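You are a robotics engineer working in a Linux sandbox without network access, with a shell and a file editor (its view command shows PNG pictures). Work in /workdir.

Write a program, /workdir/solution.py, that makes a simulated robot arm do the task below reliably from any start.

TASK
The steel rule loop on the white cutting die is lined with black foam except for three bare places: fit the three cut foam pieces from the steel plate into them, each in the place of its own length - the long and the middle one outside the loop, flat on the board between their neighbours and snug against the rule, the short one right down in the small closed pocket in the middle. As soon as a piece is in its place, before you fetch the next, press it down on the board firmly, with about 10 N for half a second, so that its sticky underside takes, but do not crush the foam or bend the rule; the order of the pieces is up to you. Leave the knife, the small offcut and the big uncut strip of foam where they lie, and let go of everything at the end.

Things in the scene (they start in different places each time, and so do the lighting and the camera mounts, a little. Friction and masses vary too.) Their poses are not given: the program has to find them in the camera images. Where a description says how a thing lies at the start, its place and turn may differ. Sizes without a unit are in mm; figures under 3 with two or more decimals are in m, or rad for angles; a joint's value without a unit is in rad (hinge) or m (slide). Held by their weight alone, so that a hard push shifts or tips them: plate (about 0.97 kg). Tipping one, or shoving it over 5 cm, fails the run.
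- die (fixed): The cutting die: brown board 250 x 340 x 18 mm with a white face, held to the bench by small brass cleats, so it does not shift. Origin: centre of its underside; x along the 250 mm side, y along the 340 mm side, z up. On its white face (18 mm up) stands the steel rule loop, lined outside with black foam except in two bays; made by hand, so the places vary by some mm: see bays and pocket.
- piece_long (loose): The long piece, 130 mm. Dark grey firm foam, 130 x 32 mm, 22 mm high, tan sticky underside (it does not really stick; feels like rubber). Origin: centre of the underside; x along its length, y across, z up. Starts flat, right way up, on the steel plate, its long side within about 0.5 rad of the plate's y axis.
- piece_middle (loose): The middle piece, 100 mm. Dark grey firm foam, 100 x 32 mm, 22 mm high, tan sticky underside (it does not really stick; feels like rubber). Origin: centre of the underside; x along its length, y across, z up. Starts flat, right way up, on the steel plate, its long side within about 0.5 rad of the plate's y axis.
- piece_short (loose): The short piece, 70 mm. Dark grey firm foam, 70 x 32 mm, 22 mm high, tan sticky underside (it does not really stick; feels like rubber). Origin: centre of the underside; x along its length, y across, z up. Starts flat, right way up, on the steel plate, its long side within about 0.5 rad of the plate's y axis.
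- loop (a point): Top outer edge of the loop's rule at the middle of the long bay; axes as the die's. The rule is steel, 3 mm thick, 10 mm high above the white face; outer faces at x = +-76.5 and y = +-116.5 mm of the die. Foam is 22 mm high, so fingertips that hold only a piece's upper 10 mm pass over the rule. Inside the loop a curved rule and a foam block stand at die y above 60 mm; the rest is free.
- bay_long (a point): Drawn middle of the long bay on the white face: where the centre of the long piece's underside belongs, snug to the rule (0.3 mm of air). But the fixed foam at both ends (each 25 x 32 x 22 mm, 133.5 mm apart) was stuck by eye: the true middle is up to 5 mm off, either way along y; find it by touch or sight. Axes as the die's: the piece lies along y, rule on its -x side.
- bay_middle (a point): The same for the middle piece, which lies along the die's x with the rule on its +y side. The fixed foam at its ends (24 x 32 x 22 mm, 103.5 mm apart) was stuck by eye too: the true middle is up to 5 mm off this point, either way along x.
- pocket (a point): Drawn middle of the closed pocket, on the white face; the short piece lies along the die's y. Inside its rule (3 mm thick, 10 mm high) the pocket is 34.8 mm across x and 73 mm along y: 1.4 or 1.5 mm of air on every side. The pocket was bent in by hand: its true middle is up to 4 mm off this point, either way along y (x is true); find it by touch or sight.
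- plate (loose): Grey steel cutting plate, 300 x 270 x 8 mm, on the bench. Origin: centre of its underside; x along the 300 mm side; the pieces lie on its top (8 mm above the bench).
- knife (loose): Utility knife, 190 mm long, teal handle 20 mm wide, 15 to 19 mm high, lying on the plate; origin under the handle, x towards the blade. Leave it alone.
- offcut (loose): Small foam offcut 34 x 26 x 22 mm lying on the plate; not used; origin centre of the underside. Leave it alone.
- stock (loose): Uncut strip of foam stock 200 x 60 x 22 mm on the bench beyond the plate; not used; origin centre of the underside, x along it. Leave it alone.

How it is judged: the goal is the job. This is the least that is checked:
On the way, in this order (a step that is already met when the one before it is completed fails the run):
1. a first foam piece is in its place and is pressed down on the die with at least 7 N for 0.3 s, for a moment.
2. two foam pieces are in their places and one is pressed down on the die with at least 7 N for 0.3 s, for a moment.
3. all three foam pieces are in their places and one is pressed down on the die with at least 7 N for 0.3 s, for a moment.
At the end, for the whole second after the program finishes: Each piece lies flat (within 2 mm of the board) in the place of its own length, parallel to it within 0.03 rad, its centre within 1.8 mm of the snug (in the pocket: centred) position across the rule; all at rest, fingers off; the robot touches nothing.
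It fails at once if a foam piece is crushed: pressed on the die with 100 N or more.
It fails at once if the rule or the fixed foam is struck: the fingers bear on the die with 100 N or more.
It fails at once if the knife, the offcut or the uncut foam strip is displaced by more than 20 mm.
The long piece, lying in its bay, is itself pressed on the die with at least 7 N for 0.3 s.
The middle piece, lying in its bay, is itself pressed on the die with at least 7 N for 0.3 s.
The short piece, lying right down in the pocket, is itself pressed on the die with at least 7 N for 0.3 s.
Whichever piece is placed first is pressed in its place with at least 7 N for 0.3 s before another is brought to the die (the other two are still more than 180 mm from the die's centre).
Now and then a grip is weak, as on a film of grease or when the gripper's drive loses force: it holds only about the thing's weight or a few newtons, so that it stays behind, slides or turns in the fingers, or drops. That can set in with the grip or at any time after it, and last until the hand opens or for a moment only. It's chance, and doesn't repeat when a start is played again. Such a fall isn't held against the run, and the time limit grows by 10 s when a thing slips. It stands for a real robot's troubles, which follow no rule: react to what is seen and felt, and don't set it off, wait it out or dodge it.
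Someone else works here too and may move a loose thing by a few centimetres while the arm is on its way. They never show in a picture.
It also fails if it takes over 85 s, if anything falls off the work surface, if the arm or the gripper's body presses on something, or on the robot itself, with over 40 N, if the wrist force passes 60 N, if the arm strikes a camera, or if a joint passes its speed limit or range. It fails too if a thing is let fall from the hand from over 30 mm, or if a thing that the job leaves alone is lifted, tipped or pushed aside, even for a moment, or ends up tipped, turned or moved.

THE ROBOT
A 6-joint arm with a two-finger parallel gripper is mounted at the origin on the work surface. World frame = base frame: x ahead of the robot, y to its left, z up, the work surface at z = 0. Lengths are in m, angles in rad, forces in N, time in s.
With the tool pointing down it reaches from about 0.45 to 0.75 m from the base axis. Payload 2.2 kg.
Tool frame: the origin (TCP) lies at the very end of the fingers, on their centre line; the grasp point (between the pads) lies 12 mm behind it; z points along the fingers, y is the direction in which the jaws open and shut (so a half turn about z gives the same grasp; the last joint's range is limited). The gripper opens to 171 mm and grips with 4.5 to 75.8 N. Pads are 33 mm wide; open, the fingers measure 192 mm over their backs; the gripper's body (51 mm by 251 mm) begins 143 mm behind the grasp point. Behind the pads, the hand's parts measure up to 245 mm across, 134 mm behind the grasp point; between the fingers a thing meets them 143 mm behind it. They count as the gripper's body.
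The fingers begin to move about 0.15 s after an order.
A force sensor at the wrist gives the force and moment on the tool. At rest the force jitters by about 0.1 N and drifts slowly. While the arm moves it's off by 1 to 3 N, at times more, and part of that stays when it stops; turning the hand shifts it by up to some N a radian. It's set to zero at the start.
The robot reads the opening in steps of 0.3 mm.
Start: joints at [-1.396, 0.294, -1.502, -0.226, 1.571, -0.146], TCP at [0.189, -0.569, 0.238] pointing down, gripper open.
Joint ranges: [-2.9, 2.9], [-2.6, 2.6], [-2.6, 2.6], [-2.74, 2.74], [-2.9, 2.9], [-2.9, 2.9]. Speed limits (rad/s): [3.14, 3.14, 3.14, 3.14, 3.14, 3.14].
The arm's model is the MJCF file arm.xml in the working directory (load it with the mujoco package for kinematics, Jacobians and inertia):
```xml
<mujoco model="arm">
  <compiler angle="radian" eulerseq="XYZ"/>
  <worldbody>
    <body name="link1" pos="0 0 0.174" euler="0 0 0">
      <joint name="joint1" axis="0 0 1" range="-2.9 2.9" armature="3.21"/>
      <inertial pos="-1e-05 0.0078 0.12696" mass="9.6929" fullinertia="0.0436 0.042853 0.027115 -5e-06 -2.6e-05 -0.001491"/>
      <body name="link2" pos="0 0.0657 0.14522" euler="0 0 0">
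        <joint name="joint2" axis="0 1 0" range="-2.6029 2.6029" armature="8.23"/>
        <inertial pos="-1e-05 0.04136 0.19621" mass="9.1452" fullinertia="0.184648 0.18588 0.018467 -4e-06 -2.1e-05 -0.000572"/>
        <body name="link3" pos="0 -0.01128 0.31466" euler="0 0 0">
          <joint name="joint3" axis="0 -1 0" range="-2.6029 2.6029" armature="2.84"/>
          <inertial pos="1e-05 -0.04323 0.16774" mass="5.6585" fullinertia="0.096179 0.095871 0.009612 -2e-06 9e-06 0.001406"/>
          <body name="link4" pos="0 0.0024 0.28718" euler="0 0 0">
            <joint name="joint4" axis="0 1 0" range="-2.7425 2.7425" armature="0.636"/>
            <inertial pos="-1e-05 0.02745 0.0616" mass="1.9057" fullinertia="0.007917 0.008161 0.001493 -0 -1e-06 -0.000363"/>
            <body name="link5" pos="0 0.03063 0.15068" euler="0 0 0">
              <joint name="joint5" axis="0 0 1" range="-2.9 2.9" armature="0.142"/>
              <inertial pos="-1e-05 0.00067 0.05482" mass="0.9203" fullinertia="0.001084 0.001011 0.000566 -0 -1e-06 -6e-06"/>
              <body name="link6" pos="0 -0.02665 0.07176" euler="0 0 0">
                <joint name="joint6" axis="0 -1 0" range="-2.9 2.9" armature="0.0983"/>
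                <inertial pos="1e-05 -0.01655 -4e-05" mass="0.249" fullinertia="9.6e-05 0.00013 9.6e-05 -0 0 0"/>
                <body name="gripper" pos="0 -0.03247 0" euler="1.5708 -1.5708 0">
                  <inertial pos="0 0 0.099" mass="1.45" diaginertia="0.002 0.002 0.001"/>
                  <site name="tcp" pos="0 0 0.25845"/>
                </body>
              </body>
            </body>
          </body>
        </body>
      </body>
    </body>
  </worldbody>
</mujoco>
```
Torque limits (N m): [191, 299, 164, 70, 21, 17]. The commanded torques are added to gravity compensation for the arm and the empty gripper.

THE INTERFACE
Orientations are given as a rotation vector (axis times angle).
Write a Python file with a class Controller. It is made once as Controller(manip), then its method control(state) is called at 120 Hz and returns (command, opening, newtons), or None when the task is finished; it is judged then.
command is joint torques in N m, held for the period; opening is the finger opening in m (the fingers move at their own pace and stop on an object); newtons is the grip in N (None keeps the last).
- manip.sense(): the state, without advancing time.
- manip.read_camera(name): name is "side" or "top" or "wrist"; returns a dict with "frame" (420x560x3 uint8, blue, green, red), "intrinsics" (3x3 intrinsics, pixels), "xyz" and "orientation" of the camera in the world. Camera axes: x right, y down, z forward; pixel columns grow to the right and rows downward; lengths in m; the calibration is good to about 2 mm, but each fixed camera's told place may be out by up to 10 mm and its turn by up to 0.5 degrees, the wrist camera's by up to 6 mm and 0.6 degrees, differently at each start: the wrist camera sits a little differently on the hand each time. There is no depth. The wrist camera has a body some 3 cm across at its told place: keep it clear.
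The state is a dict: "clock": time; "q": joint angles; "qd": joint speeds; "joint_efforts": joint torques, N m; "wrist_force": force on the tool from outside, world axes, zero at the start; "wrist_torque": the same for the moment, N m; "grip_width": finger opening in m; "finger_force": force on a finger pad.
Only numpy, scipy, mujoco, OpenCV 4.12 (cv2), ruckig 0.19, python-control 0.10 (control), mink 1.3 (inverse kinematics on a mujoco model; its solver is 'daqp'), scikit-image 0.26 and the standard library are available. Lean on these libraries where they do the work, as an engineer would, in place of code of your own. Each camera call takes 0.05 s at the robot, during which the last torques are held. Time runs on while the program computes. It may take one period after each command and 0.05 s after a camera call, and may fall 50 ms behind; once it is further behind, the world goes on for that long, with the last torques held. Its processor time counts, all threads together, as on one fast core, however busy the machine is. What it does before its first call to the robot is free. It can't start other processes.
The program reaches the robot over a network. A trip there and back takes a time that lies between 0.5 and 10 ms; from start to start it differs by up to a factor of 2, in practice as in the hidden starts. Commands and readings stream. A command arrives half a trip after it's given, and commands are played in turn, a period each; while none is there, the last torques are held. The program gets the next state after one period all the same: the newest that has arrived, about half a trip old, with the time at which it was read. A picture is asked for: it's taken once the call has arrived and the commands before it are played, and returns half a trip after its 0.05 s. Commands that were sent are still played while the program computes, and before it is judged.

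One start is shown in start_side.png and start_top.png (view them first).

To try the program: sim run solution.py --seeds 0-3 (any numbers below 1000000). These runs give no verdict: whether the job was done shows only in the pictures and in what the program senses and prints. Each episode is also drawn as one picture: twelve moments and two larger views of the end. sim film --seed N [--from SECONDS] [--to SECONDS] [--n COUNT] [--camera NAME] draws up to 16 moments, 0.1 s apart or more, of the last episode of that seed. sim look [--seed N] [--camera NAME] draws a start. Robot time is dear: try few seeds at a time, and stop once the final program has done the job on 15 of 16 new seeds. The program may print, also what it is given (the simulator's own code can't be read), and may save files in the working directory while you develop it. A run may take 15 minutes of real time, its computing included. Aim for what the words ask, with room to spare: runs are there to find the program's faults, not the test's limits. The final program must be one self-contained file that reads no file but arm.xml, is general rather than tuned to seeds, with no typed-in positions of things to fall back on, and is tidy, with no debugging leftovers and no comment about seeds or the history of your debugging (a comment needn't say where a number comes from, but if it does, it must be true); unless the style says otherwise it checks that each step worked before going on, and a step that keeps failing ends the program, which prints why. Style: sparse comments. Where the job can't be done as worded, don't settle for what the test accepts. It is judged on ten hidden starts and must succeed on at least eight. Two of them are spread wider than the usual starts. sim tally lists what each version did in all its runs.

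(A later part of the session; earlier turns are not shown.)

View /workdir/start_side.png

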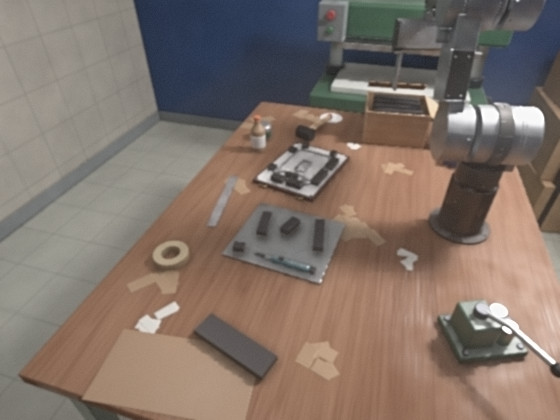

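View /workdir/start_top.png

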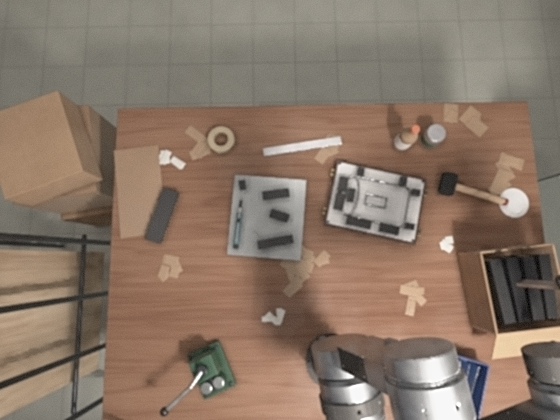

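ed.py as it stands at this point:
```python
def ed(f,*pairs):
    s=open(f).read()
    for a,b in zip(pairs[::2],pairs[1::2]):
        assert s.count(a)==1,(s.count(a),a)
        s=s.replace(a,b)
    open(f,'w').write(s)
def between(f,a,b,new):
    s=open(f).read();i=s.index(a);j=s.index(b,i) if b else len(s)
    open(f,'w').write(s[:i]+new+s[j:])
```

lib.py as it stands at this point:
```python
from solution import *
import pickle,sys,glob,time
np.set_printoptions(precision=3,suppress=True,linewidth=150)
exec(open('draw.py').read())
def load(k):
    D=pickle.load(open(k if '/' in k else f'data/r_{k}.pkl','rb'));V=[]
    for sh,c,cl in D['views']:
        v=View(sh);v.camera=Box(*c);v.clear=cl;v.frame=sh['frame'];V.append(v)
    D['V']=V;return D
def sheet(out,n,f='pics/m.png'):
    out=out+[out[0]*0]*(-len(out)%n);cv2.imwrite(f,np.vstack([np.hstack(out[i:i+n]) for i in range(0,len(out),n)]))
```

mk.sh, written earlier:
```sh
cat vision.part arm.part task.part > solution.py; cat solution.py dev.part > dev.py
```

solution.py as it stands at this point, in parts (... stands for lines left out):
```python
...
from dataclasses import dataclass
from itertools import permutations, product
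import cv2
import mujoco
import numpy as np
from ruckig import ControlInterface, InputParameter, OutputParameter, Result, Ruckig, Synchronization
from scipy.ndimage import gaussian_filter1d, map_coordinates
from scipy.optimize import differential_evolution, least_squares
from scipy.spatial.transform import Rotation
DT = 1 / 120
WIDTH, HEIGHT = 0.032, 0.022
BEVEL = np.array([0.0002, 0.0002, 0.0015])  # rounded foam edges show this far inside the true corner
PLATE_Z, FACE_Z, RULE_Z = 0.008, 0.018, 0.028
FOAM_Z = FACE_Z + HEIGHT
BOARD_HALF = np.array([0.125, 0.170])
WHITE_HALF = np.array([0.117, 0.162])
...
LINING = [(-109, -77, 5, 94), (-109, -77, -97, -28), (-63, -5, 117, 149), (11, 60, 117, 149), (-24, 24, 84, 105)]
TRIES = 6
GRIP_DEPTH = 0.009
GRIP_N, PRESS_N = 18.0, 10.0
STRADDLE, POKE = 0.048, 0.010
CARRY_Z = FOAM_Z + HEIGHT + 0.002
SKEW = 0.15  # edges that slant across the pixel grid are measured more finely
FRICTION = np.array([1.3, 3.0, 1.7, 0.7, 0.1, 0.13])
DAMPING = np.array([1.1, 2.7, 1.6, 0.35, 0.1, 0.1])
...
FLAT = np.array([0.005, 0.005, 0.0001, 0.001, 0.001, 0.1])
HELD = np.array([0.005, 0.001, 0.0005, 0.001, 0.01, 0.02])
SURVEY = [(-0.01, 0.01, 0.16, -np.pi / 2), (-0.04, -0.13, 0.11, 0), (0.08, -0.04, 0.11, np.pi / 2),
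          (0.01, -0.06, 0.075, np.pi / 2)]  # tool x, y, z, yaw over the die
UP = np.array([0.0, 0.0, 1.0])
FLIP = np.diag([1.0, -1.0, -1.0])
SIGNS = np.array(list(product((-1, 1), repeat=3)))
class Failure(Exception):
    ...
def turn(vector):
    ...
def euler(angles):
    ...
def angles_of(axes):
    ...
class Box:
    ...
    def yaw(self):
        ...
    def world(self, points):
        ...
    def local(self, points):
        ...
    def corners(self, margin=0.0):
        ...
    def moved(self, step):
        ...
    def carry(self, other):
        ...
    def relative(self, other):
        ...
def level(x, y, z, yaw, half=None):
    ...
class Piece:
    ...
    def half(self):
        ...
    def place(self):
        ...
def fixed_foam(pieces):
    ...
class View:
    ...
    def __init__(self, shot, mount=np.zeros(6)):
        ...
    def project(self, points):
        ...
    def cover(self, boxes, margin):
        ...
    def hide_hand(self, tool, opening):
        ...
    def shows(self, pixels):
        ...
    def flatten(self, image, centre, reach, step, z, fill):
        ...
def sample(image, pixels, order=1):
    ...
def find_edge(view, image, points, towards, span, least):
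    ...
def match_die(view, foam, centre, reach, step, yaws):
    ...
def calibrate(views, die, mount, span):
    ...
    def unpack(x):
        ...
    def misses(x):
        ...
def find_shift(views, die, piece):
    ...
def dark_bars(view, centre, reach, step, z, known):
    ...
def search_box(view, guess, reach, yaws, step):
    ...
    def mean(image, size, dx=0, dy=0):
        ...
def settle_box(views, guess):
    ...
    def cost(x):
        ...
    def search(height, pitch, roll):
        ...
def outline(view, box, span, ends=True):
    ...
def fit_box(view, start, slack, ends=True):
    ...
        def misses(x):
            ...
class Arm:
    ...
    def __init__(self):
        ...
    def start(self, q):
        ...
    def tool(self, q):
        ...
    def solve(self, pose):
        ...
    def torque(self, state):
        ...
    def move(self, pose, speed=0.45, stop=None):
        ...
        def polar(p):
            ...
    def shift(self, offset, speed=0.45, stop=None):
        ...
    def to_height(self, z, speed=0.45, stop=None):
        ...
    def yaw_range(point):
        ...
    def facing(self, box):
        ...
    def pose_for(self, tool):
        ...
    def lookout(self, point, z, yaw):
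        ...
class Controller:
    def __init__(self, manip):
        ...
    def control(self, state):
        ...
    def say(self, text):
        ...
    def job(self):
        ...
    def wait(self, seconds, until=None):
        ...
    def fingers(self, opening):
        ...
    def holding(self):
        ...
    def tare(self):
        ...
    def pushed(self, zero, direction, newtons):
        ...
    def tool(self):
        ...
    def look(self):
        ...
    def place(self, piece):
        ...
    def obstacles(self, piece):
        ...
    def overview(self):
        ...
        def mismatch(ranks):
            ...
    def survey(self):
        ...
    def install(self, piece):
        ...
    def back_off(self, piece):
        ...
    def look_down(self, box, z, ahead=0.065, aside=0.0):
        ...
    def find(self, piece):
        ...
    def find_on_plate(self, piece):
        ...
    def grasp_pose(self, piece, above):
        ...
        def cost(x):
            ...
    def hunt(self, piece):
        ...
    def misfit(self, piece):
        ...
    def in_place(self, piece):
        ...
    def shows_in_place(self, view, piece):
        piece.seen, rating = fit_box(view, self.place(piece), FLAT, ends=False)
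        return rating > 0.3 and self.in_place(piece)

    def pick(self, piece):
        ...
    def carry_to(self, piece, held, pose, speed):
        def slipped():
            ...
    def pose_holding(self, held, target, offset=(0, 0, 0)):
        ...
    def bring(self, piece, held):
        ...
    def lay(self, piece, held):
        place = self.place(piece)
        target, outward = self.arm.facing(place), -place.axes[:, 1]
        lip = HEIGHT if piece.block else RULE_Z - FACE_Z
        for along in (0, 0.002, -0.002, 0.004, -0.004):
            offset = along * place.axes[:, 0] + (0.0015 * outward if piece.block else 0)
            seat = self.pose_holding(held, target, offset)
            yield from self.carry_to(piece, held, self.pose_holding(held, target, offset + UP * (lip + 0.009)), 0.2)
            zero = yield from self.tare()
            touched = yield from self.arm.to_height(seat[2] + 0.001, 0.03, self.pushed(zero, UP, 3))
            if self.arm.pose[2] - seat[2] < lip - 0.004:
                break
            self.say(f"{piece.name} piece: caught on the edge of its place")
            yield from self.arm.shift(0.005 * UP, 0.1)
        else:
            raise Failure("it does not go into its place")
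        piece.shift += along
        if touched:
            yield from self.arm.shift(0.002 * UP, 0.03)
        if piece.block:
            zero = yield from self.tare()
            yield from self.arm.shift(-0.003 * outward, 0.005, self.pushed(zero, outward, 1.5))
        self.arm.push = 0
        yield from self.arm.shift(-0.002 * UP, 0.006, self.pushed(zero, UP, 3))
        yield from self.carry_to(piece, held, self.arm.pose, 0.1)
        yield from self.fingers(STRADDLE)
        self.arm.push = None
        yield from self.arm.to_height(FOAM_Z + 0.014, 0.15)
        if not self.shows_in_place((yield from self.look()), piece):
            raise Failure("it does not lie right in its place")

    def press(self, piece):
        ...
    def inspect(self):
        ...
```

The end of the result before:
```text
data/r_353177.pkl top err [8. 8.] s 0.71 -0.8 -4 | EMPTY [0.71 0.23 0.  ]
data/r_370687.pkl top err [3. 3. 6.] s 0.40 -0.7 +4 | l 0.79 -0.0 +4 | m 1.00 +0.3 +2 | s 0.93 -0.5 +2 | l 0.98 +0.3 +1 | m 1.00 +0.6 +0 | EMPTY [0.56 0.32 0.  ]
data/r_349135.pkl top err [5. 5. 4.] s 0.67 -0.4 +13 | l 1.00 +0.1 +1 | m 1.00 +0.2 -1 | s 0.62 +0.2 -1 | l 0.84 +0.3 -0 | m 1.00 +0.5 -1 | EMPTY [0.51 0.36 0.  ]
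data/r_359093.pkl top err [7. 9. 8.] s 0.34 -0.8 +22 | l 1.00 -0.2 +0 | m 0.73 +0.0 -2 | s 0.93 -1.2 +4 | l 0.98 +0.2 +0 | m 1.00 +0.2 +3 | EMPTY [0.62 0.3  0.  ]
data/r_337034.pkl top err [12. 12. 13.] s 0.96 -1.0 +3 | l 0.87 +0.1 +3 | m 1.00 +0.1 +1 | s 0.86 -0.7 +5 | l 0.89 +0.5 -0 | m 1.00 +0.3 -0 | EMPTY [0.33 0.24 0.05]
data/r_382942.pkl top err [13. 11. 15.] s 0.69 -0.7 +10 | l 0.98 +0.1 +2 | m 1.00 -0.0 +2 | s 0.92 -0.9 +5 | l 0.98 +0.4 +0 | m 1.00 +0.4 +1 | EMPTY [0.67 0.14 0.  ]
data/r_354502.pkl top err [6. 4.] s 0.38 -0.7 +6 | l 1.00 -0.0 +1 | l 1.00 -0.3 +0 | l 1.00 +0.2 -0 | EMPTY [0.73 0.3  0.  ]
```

```bash
cd /workdir; python - <<'E'
from ed import *
ed('task.part','''        return rating > 0.3 and self.in_place(piece)
''','''        top = view.project(piece.seen.world(np.linspace([-0.8, 0, 1], [0.8, 0, 1], 15) * piece.half))
        dark = np.median(sample(view.bright, top)) < 0.7 * np.percentile(view.white[::4, ::4], 97)
        return dark and (rating > 0.5 or not piece.block) and self.in_place(piece)
''','''        self.arm.push = 0
        yield from self.arm.shift(-0.002 * UP, 0.006, self.pushed(zero, UP, 3))
''','''            self.arm.push = 0
        yield from self.arm.shift(-0.0025 * UP, 0.006, self.pushed(zero, UP, 2.5))
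        self.arm.push = 0
''','yield from self.arm.to_height(FOAM_Z + 0.014, 0.15)','yield from self.arm.move(np.r_[self.arm.pose[:2], FOAM_Z + 0.014, self.arm.pose[3] + SKEW, 0, 0], 0.15)')
E
cat > drop.part <<'E'
_D=Controller
class Controller(_D):
    def __init__(s,m): super().__init__(m); s.dropped=set(); s.tdrop=1e9; s.rng=np.random.default_rng()
    def bring(s,piece,held):
        if piece.name not in s.dropped:
            s.dropped.add(piece.name); d=s.rng.uniform(.1,1.3); s.tdrop=s.state['clock']+d; print('   DROP in',round(d,2))
        return (yield from super().bring(piece,held))
    def control(s,st):
        r=super().control(st)
        if r and 0<st['clock']-s.tdrop<.14: r=(r[0],.036,r[2])
        return r
E
echo 'cat dev.py drop.part > drop.py' >> mk.sh; sed -i "s/        if r is None:/        if st['clock']>83.5 and 'tdrop' in vars(s): r=None\n        if r is None:/" dev.part; sh mk.sh; sim run drop.py --seeds 8-11 > o1.txt; cat o1.txt
```

```text
seed 8: ran (77.81 s, 0.8 s of it while the program computed)
  peaks (forces smoothed over 0.04 s; joint_speed as a share of its limit): {'wrist_N': 12.56, 'joint_speed': 0.65}
  printed:
      6.3 s  die fitted to 0.13 mm; places off their drawing by -1.6, -1.8, -0.8 mm
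          fit find_on_plate [503.  306.8  19. ] [ 1.595  0.    -0.   ] 1.0
          fit find [503.  306.8  19. ] [ 1.592 -0.    -0.   ] 1.0
       DROP in 0.87
     12.3 s  short piece: it slipped out of the fingers
          settle [619.5 -70.1  27.8] [2.041 0.    0.   ] 0.96
          fit find [619.1 -70.4  27.8] [ 2.053 -0.    -0.   ] 0.95
          fit bring [ 577.2 -112.    62.1] [ 1.967  0.    -0.   ] 1.0
          fit shows_in_place [ 576.7 -112.3   29. ] [ 1.968  0.    -0.   ] 0.42
     28.0 s  short piece pressed with 11.0 N, top +0.1 mm
          fit find_on_plate [412.7 312.8  19. ] [1.749 0.    0.   ] 1.0
          fit find [412.9 312.7  19. ] [ 1.75 -0.    0.  ] 1.0
       DROP in 0.1
     33.5 s  long piece: it slipped out of the fingers
          settle [442.1 282.   17.1] [1.757 0.    0.   ] 0.97
          fit find [442.  281.5  17.1] [1.762 0.    0.   ] 0.88
          fit bring [623.5 -92.6  62.2] [1.976e+00 1.000e-03 0.000e+00] 0.96
          fit shows_in_place [662.1 -75.9  29. ] [ 1.976 -0.     0.   ] 0.87
     51.6 s  long piece pressed with 11.2 N, top +0.1 mm
          fit find_on_plate [328.6 323.3  19. ] [ 1.212 -0.    -0.   ] 0.93
          fit find [328.7 323.3  19. ] [ 1.21 -0.   -0.  ] 1.0
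       DROP in 0.66
     57.8 s  middle piece: it slipped out of the fingers
          settle [527.4 144.    9.6] [0.841 0.    0.   ] 0.91
          fit find [527.  143.4   9.6] [ 0.855 -0.     0.   ] 0.64
          fit bring [ 610.8 -194.8   62.1] [ 0.415  0.001 -0.001] 0.86
          fit shows_in_place [ 627.7 -233.1   29. ] [ 0.409  0.    -0.   ] 1.0
     75.6 s  middle piece pressed with 11.4 N, top +0.1 mm
          fit shows_in_place [ 575.9 -112.7   29. ] [ 1.965  0.    -0.   ] 0.9
          fit shows_in_place [662. -76.  29.] [ 1.976 -0.     0.   ] 0.82
          fit shows_in_place [ 627.5 -232.7   29. ] [0.405 0.    0.   ] 1.0
     76.5 s  short piece lies +1.0 mm across and -10 mrad off its place
     76.5 s  long piece lies +0.2 mm across and +1 mrad off its place
     76.5 s  middle piece lies +0.5 mm across and -0 mrad off its place
     76.5 s  done: all three pieces are in place and pressed
    key 355137 mount [ 1.4 -2.3  2.   2.2 -4.6 -8.2] die [ 0.576 -0.111  0.   ] 0.4
seed 9: ran (73.27 s, 0.99 s of it while the program computed)
  peaks (forces smoothed over 0.04 s; joint_speed as a share of its limit): {'wrist_N': 12.78, 'joint_speed': 0.64}
  printed:
      6.0 s  die fitted to 0.13 mm; places off their drawing by -3.4, 2.5, 3.9 mm
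          fit find_on_plate [650.2 158.4  19. ] [ 1.531 -0.     0.   ] 0.92
          fit find [650.2 158.4  19. ] [ 1.526 -0.    -0.   ] 1.0
       DROP in 1.26
          fit bring [ 551.1 -251.    62. ] [ 1.957  0.    -0.   ] 1.0
     12.1 s  short piece: it slipped out of the fingers
          settle [ 552.8 -259.4   29.3] [1.956 0.    0.   ] 0.86
          fit find [ 552.9 -259.4   29. ] [1.948 0.    0.   ] 0.92
     23.3 s  short piece pressed with 11.2 N, top +0.1 mm
          fit find_on_plate [567.2 197.5  19. ] [ 1.06 -0.    0.  ] 1.0
          fit find [567.1 197.6  19. ] [ 1.059  0.    -0.   ] 0.98
       DROP in 0.48
     29.3 s  long piece: it slipped out of the fingers
          settle [639.4 -27.1   9.9] [1.765 0.    0.   ] 0.68
          fit find [639.6 -26.2   9.9] [ 1.763 -0.     0.   ] 0.82
          fit bring [ 598.4 -234.7   62. ] [-1.183e+00 -1.000e-03 -0.000e+00] 1.0
          fit shows_in_place [ 637.4 -219.3   29. ] [ 1.96 -0.   -0.  ] 1.0
     47.0 s  long piece pressed with 11.2 N, top +0.1 mm
          fit find_on_plate [477.7 218.6  19. ] [ 1.422 -0.     0.   ] 0.98
          fit find [477.6 218.5  19. ] [1.42 0.   0.  ] 1.0
       DROP in 0.71
     53.3 s  middle piece: it slipped out of the fingers
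          settle [654.3 -72.   18.6] [1.042 0.17  0.084] 0.79
          fit find [653.9 -71.7  18.6] [1.038 0.17  0.083] 0.79
          fit bring [ 591.4 -338.9   62.1] [-2.747  0.004 -0.   ] 0.82
          fit shows_in_place [ 606.7 -378.2   29. ] [ 0.388  0.    -0.   ] 0.76
     70.9 s  middle piece pressed with 11.6 N, top +0.1 mm
          fit shows_in_place [ 553.  -260.3   29. ] [1.959 0.    0.   ] 0.98
          fit shows_in_place [ 637.2 -219.4   29. ] [ 1.961 -0.     0.   ] 0.89
          fit shows_in_place [ 606.6 -377.9   29. ] [ 0.39 -0.   -0.  ] 0.73
     71.9 s  short piece lies +1.1 mm across and -1 mrad off its place
     71.9 s  long piece lies +0.4 mm across and +1 mrad off its place
     71.9 s  middle piece lies +0.3 mm across and +1 mrad off its place
     71.9 s  done: all three pieces are in place and pressed
    key 372525 mount [-3.2 -1.6  3.  -4.7 -2.7 -1.9] die [ 0.553 -0.257  0.   ] 0.39
seed 10: ran (70.78 s, 0.71 s of it while the program computed)
  peaks (forces smoothed over 0.04 s; joint_speed as a share of its limit): {'wrist_N': 12.36, 'joint_speed': 0.68}
  printed:
      6.5 s  die fitted to 0.13 mm; places off their drawing by -1.7, -4.3, 3.2 mm
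          fit find_on_plate [655.  288.1  19. ] [ 1.317 -0.    -0.   ] 0.98
          fit find [655.1 288.1  19. ] [ 1.318 -0.    -0.   ] 1.0
       DROP in 1.29
          fit bring [532.1 -68.7  61.6] [ 1.085 -0.004  0.   ] 1.0
     12.7 s  short piece: it slipped out of the fingers
          settle [531.3 -68.6  32.5] [1.088 0.    0.   ] 0.86
          fit find [531. -68.  29.] [ 1.078 -0.     0.   ] 0.48
     22.3 s  short piece pressed with 9.3 N, top +0.0 mm
          fit find_on_plate [481.  306.4  19. ] [ 1.286 -0.     0.   ] 1.0
          fit find [481.1 306.6  19. ] [ 1.287 -0.    -0.   ] 1.0
       DROP in 1.16
          fit bring [574.5 -96.5  62. ] [ 1.082e+00  1.000e-03 -0.000e+00] 0.73
     28.5 s  long piece: it slipped out of the fingers
          settle [575.9 -97.7  28.3] [1.081 0.    0.   ] 0.91
          fit find [575.8 -98.2  28.3] [ 1.077 -0.    -0.   ] 1.0
          fit bring [575.  -95.8  61.7] [1.082e+00 0.000e+00 1.000e-03] 1.0
          fit shows_in_place [ 612.3 -115.5   29. ] [ 1.078 -0.    -0.   ] 0.96
     45.1 s  long piece pressed with 11.0 N, top +0.1 mm
          fit find_on_plate [572.  298.7  19. ] [ 1.461 -0.    -0.   ] 0.95
          fit find [572.2 299.   19. ] [ 1.46 -0.    0.  ] 1.0
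       DROP in 1.18
          fit bring [ 495.6 -151.5   62.1] [-0.498 -0.     0.   ] 0.26
     51.4 s  middle piece: it slipped out of the fingers
          settle [ 490.6 -156.1   27.7] [2.647 0.    0.   ] 0.97
          fit find [ 490.1 -156.    27.7] [ 2.651  0.    -0.   ] 1.0
          fit bring [ 492.  -148.9   61.8] [-0.485  0.003  0.   ] 1.0
          fit shows_in_place [ 472.6 -186.4   29. ] [-0.493  0.     0.   ] 0.96
     68.5 s  middle piece pressed with 11.0 N, top +0.0 mm
          fit shows_in_place [530.8 -69.   29. ] [ 1.09 -0.    0.  ] 0.29
          fit shows_in_place [ 611.9 -115.4   29. ] [ 1.08 -0.    0.  ] 0.87
          fit shows_in_place [ 472.7 -186.2   29. ] [-0.492  0.     0.   ] 0.97
     69.5 s  short piece lies +0.9 mm across and +10 mrad off its place
     69.5 s  long piece lies +0.2 mm across and +0 mrad off its place
     69.5 s  middle piece lies +0.4 mm across and -1 mrad off its place
     69.5 s  done: all three pieces are in place and pressed
    key 351905 mount [ 2.4 -3.4 -2.6  0.3  3.   2.7] die [ 0.532 -0.068  0.   ] -0.49
seed 11: ran (80.48 s, 0.77 s of it while the program computed)
  peaks (forces smoothed over 0.04 s; joint_speed as a share of its limit): {'wrist_N': 12.27, 'joint_speed': 0.69}
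  printed:
      6.2 s  die fitted to 0.12 mm; places off their drawing by -0.1, 2.9, -2.9 mm
          fit find_on_plate [381.7 344.4  19. ] [ 2.182 -0.    -0.   ] 0.83
          fit find [381.8 344.7  19. ] [ 2.182 -0.    -0.   ] 1.0
       DROP in 0.18
     12.3 s  short piece: it slipped out of the fingers
          settle [424.8 291.8  17.6] [2.041 0.    0.   ] 0.97
          fit find [424.4 291.9  17.6] [ 2.018  0.    -0.   ] 0.98
          fit bring [ 492.5 -178.    61.9] [ 0.913 -0.004 -0.   ] 1.0
          fit shows_in_place [ 491.7 -179.1   29. ] [ 0.906 -0.    -0.   ] 0.27
     29.4 s  short piece pressed with 11.0 N, top +0.0 mm
          fit find_on_plate [473.7 367.4  19. ] [ 2.172 -0.    -0.   ] 0.93
          fit find [473.9 367.4  19. ] [ 2.174 -0.     0.   ] 1.0
       DROP in 0.5
     35.5 s  long piece: it slipped out of the fingers
          settle [567.1 165.    9.6] [1.713 0.    0.   ] 0.82
          fit find [566.9 164.4   9.6] [1.71 0.   0.  ] 0.75
          fit bring [ 533.3 -207.9   61.8] [0.913 0.001 0.001] 0.96
          fit shows_in_place [ 566.4 -233.2   29. ] [ 0.91  0.   -0.  ] 0.88
     53.6 s  long piece pressed with 11.2 N, top +0.1 mm
          fit find_on_plate [297.9 323.   19. ] [ 1.796 -0.    -0.   ] 0.95
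          fit find [297.9 323.2  19. ] [ 1.794 -0.    -0.   ] 1.0
       DROP in 0.2
     59.7 s  middle piece: it slipped out of the fingers
          settle [345.5 283.5  18.1] [1.533 0.    0.   ] 0.98
          fit find [345.5 283.1  18.1] [1.536 0.    0.   ] 1.0
          fit bring [ 433.7 -248.5   62.1] [-0.655 -0.001  0.   ] 0.92
          fit shows_in_place [ 408.2 -281.8   29. ] [-0.658  0.     0.   ] 0.98
     78.2 s  middle piece pressed with 11.0 N, top +0.0 mm
          fit shows_in_place [ 491.2 -178.7   29. ] [ 0.913 -0.    -0.   ] 0.98
          fit shows_in_place [ 566.6 -233.3   29. ] [ 0.912 -0.     0.   ] 1.0
          fit shows_in_place [ 408.4 -281.6   29. ] [-0.659  0.     0.   ] 1.0
     79.2 s  short piece lies +0.5 mm across and +2 mrad off its place
     79.2 s  long piece lies +0.3 mm across and +1 mrad off its place
     79.2 s  middle piece lies +0.6 mm across and +1 mrad off its place
     79.2 s  done: all three pieces are in place and pressed
    key 364424 mount [-1.7 -4.2 -2.1  2.9 -8.8 -4.6] die [ 0.492 -0.179  0.   ] -0.66
seed 8 drawn, picture: /workdir/pics/film_16_8.png
seed 9 drawn, picture: /workdir/pics/film_16_9.png
seed 10 drawn, picture: /workdir/pics/film_16_10.png
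seed 11 drawn, picture: /workdir/pics/film_16_11.png
4 run
```

```bash
cd /workdir; cat > drop.part <<'E'
_D=Controller
class Controller(_D):
    def __init__(s,m): super().__init__(m); s.dropped=set(); s.tdrop=1e9; s.rng=np.random.default_rng(); s.at=None
    def bring(s,piece,held):
        if piece.name not in s.dropped:
            s.dropped.add(piece.name); s.at=s.rng.uniform(.17,.26); print('   DROP at',round(s.at,2))
        return (yield from super().bring(piece,held))
    def control(s,st):
        r=super().control(st)
        if s.at and np.linalg.norm(s.die.local(s.arm.pose[:3])[:2])<s.at: s.at=None; s.tdrop=st['clock']
        if r and 0<st['clock']-s.tdrop<.14: r=(r[0],.036,r[2])
        return r
E
sh mk.sh; sim run drop.py --seeds 12-15 > o1.txt; grep -v "shows_in\|find_on" o1.txt
python - <<'E'
from lib import *
for sg in(-1,1):
  A=Arm();A.start([-1.396, 0.294, -1.502, -0.226, 1.571, -0.146])
  try:
    for _ in A.to_height(.02):A.q=A.solve(A.pose)
    for _ in A.shift(sg*np.r_[A.pose[:2],0]*.6,.05):A.q=A.solve(A.pose)
  except Failure:print(np.hypot(*A.pose[:2]),A.q)
E
```

```text
seed 12: stopped at 21.26 s: the force at the wrist passed 60 N (21.26 s, 0.33 s of it while the program computed)
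  peaks (forces smoothed over 0.04 s; joint_speed as a share of its limit): {'wrist_N': 64.07, 'joint_speed': 0.73}
  printed:
      6.4 s  die fitted to 0.11 mm; places off their drawing by 0.4, -3.1, -3.5 mm
          fit find [489.8 351.8  19. ] [ 1.677 -0.     0.   ] 0.64
       DROP at 0.25
     12.6 s  short piece: it slipped out of the fingers
          settle [570.5  16.1  19.4] [2.772 0.289 0.107] 0.79
          fit find [570.9  16.3  19.5] [2.746 0.292 0.1  ] 0.62
seed 13: stopped at 71.95 s: the force at the wrist passed 60 N (71.95 s, 0.92 s of it while the program computed)
  peaks (forces smoothed over 0.04 s; joint_speed as a share of its limit): {'wrist_N': 63.56, 'joint_speed': 0.67}
  printed:
      6.4 s  die fitted to 0.14 mm; places off their drawing by 2.6, 3.1, -4.2 mm
          fit find [407.5 332.3  19. ] [1.892 0.    0.   ] 1.0
       DROP at 0.2
     12.8 s  short piece: it slipped out of the fingers
          settle [573.8 -47.2  34.2] [ 1.721 -0.182 -0.187] 0.87
          fit find [574.  -47.1  34.3] [ 1.715 -0.183 -0.186] 0.98
          fit bring [ 596.9 -122.    61.8] [1.235e+00 2.000e-03 1.000e-03] 0.74
     28.8 s  short piece pressed with 11.2 N, top +0.1 mm
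          fit find [505.7 330.3  19. ] [ 1.367 -0.     0.   ] 1.0
     33.2 s  long piece: it slipped out of the fingers
          fit find [504.2 329.7  19. ] [ 1.369 -0.     0.   ] 1.0
       DROP at 0.23
     39.6 s  long piece: it slipped out of the fingers
          settle [657.4 -25.9  50.7] [1.509 0.    0.   ] 0.91
          fit find [658.  -25.4  50.7] [ 1.511 -0.     0.   ] 0.94
          fit bring [ 645.6 -138.5   62.3] [ 1.242  0.002 -0.   ] 0.81
     56.6 s  long piece pressed with 11.2 N, top +0.1 mm
          fit find [597.1 306.8  19. ] [ 1.661 -0.     0.   ] 1.0
       DROP at 0.18
     62.7 s  middle piece: it slipped out of the fingers
          settle [617.2 -72.9  35.4] [ 2.797 -0.019 -0.593] 0.98
          fit find [617.3 -72.1  35.9] [ 2.813 -0.009 -0.593] 0.71
seed 14: ran (72.43 s, 1.62 s of it while the program computed)
  peaks (forces smoothed over 0.04 s; joint_speed as a share of its limit): {'wrist_N': 25.51, 'joint_speed': 0.7}
  printed:
      6.5 s  die fitted to 0.13 mm; places off their drawing by -3.8, -0.3, 2.1 mm
          fit find [435.8 365.2  19. ] [ 1.361 -0.    -0.   ] 1.0
       DROP at 0.24
     12.5 s  short piece: it slipped out of the fingers
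          settle [494.5 125.5  28.4] [2.151 0.    0.   ] 0.76
          fit find [494.8 125.2  28.4] [ 2.163  0.    -0.   ] 0.66
          fit bring [474.9 -44.9  61.8] [ 2.077 -0.004  0.   ] 1.0
     28.6 s  short piece pressed with 10.4 N, top +0.0 mm
          fit find [342.4 367.6  19. ] [ 1.612 -0.     0.   ] 0.98
       DROP at 0.17
     35.0 s  long piece: it slipped out of the fingers
          settle [406.6  73.5  25.4] [ 0.514 -0.083  0.01 ] 0.8
          fit find [406.5  73.1  25.3] [ 0.509 -0.083  0.01 ] 0.87
     43.1 s  long piece: the fingers met something on the way down
          settle [376.5 -46.9  44.7] [2.058 0.    0.   ] 0.5
     49.3 s  long piece: how it lies can't be made out
          settle [492.7   6.1  43.3] [ 2.003 -0.063 -0.115] 0.77
          fit find [492.1   5.9  43.3] [ 1.997 -0.064 -0.114] 0.65
     57.6 s  long piece: the fingers closed to 23 mm
          settle [369.9 -49.9  24.6] [2.072 0.    0.   ] 0.52
     63.5 s  long piece: how it lies can't be made out
          settle [405.7  72.9  27.7] [0.509 0.    0.   ] 0.79
     71.1 s  stopped: the move is beyond the arm's reach
    key 383886 mount [-3.  -3.9  1.6 -1.6  3.5 -2.6] die [ 0.473 -0.042  0.   ] 0.51
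seed 15: stopped at 20.05 s: the force at the wrist passed 60 N (20.05 s, 0.24 s of it while the program computed)
  peaks (forces smoothed over 0.04 s; joint_speed as a share of its limit): {'wrist_N': 62.45, 'joint_speed': 0.66}
  printed:
      6.5 s  die fitted to 0.13 mm; places off their drawing by 2.5, -4.1, -1.4 mm
          fit find [584.5 347.4  19. ] [ 1.468 -0.    -0.   ] 1.0
       DROP at 0.23
     12.2 s  short piece: it slipped out of the fingers
          settle [604.4  25.5  35. ] [ 1.018 -0.152 -0.085] 0.96
          fit find [604.5  25.6  35. ] [ 1.034 -0.151 -0.087] 0.87
seed 12 drawn, picture: /workdir/pics/film_20_12.png
seed 13 drawn, picture: /workdir/pics/film_20_13.png
seed 14 drawn, picture: /workdir/pics/film_20_14.png
seed 15 drawn, picture: /workdir/pics/film_20_15.png
4 run
0.3993066014074762 [-1.47   0.329 -2.582 -1.341  1.571 -0.22 ]
0.8282137778234422 [-1.356  1.483 -0.121 -0.034  1.571 -0.106]
```

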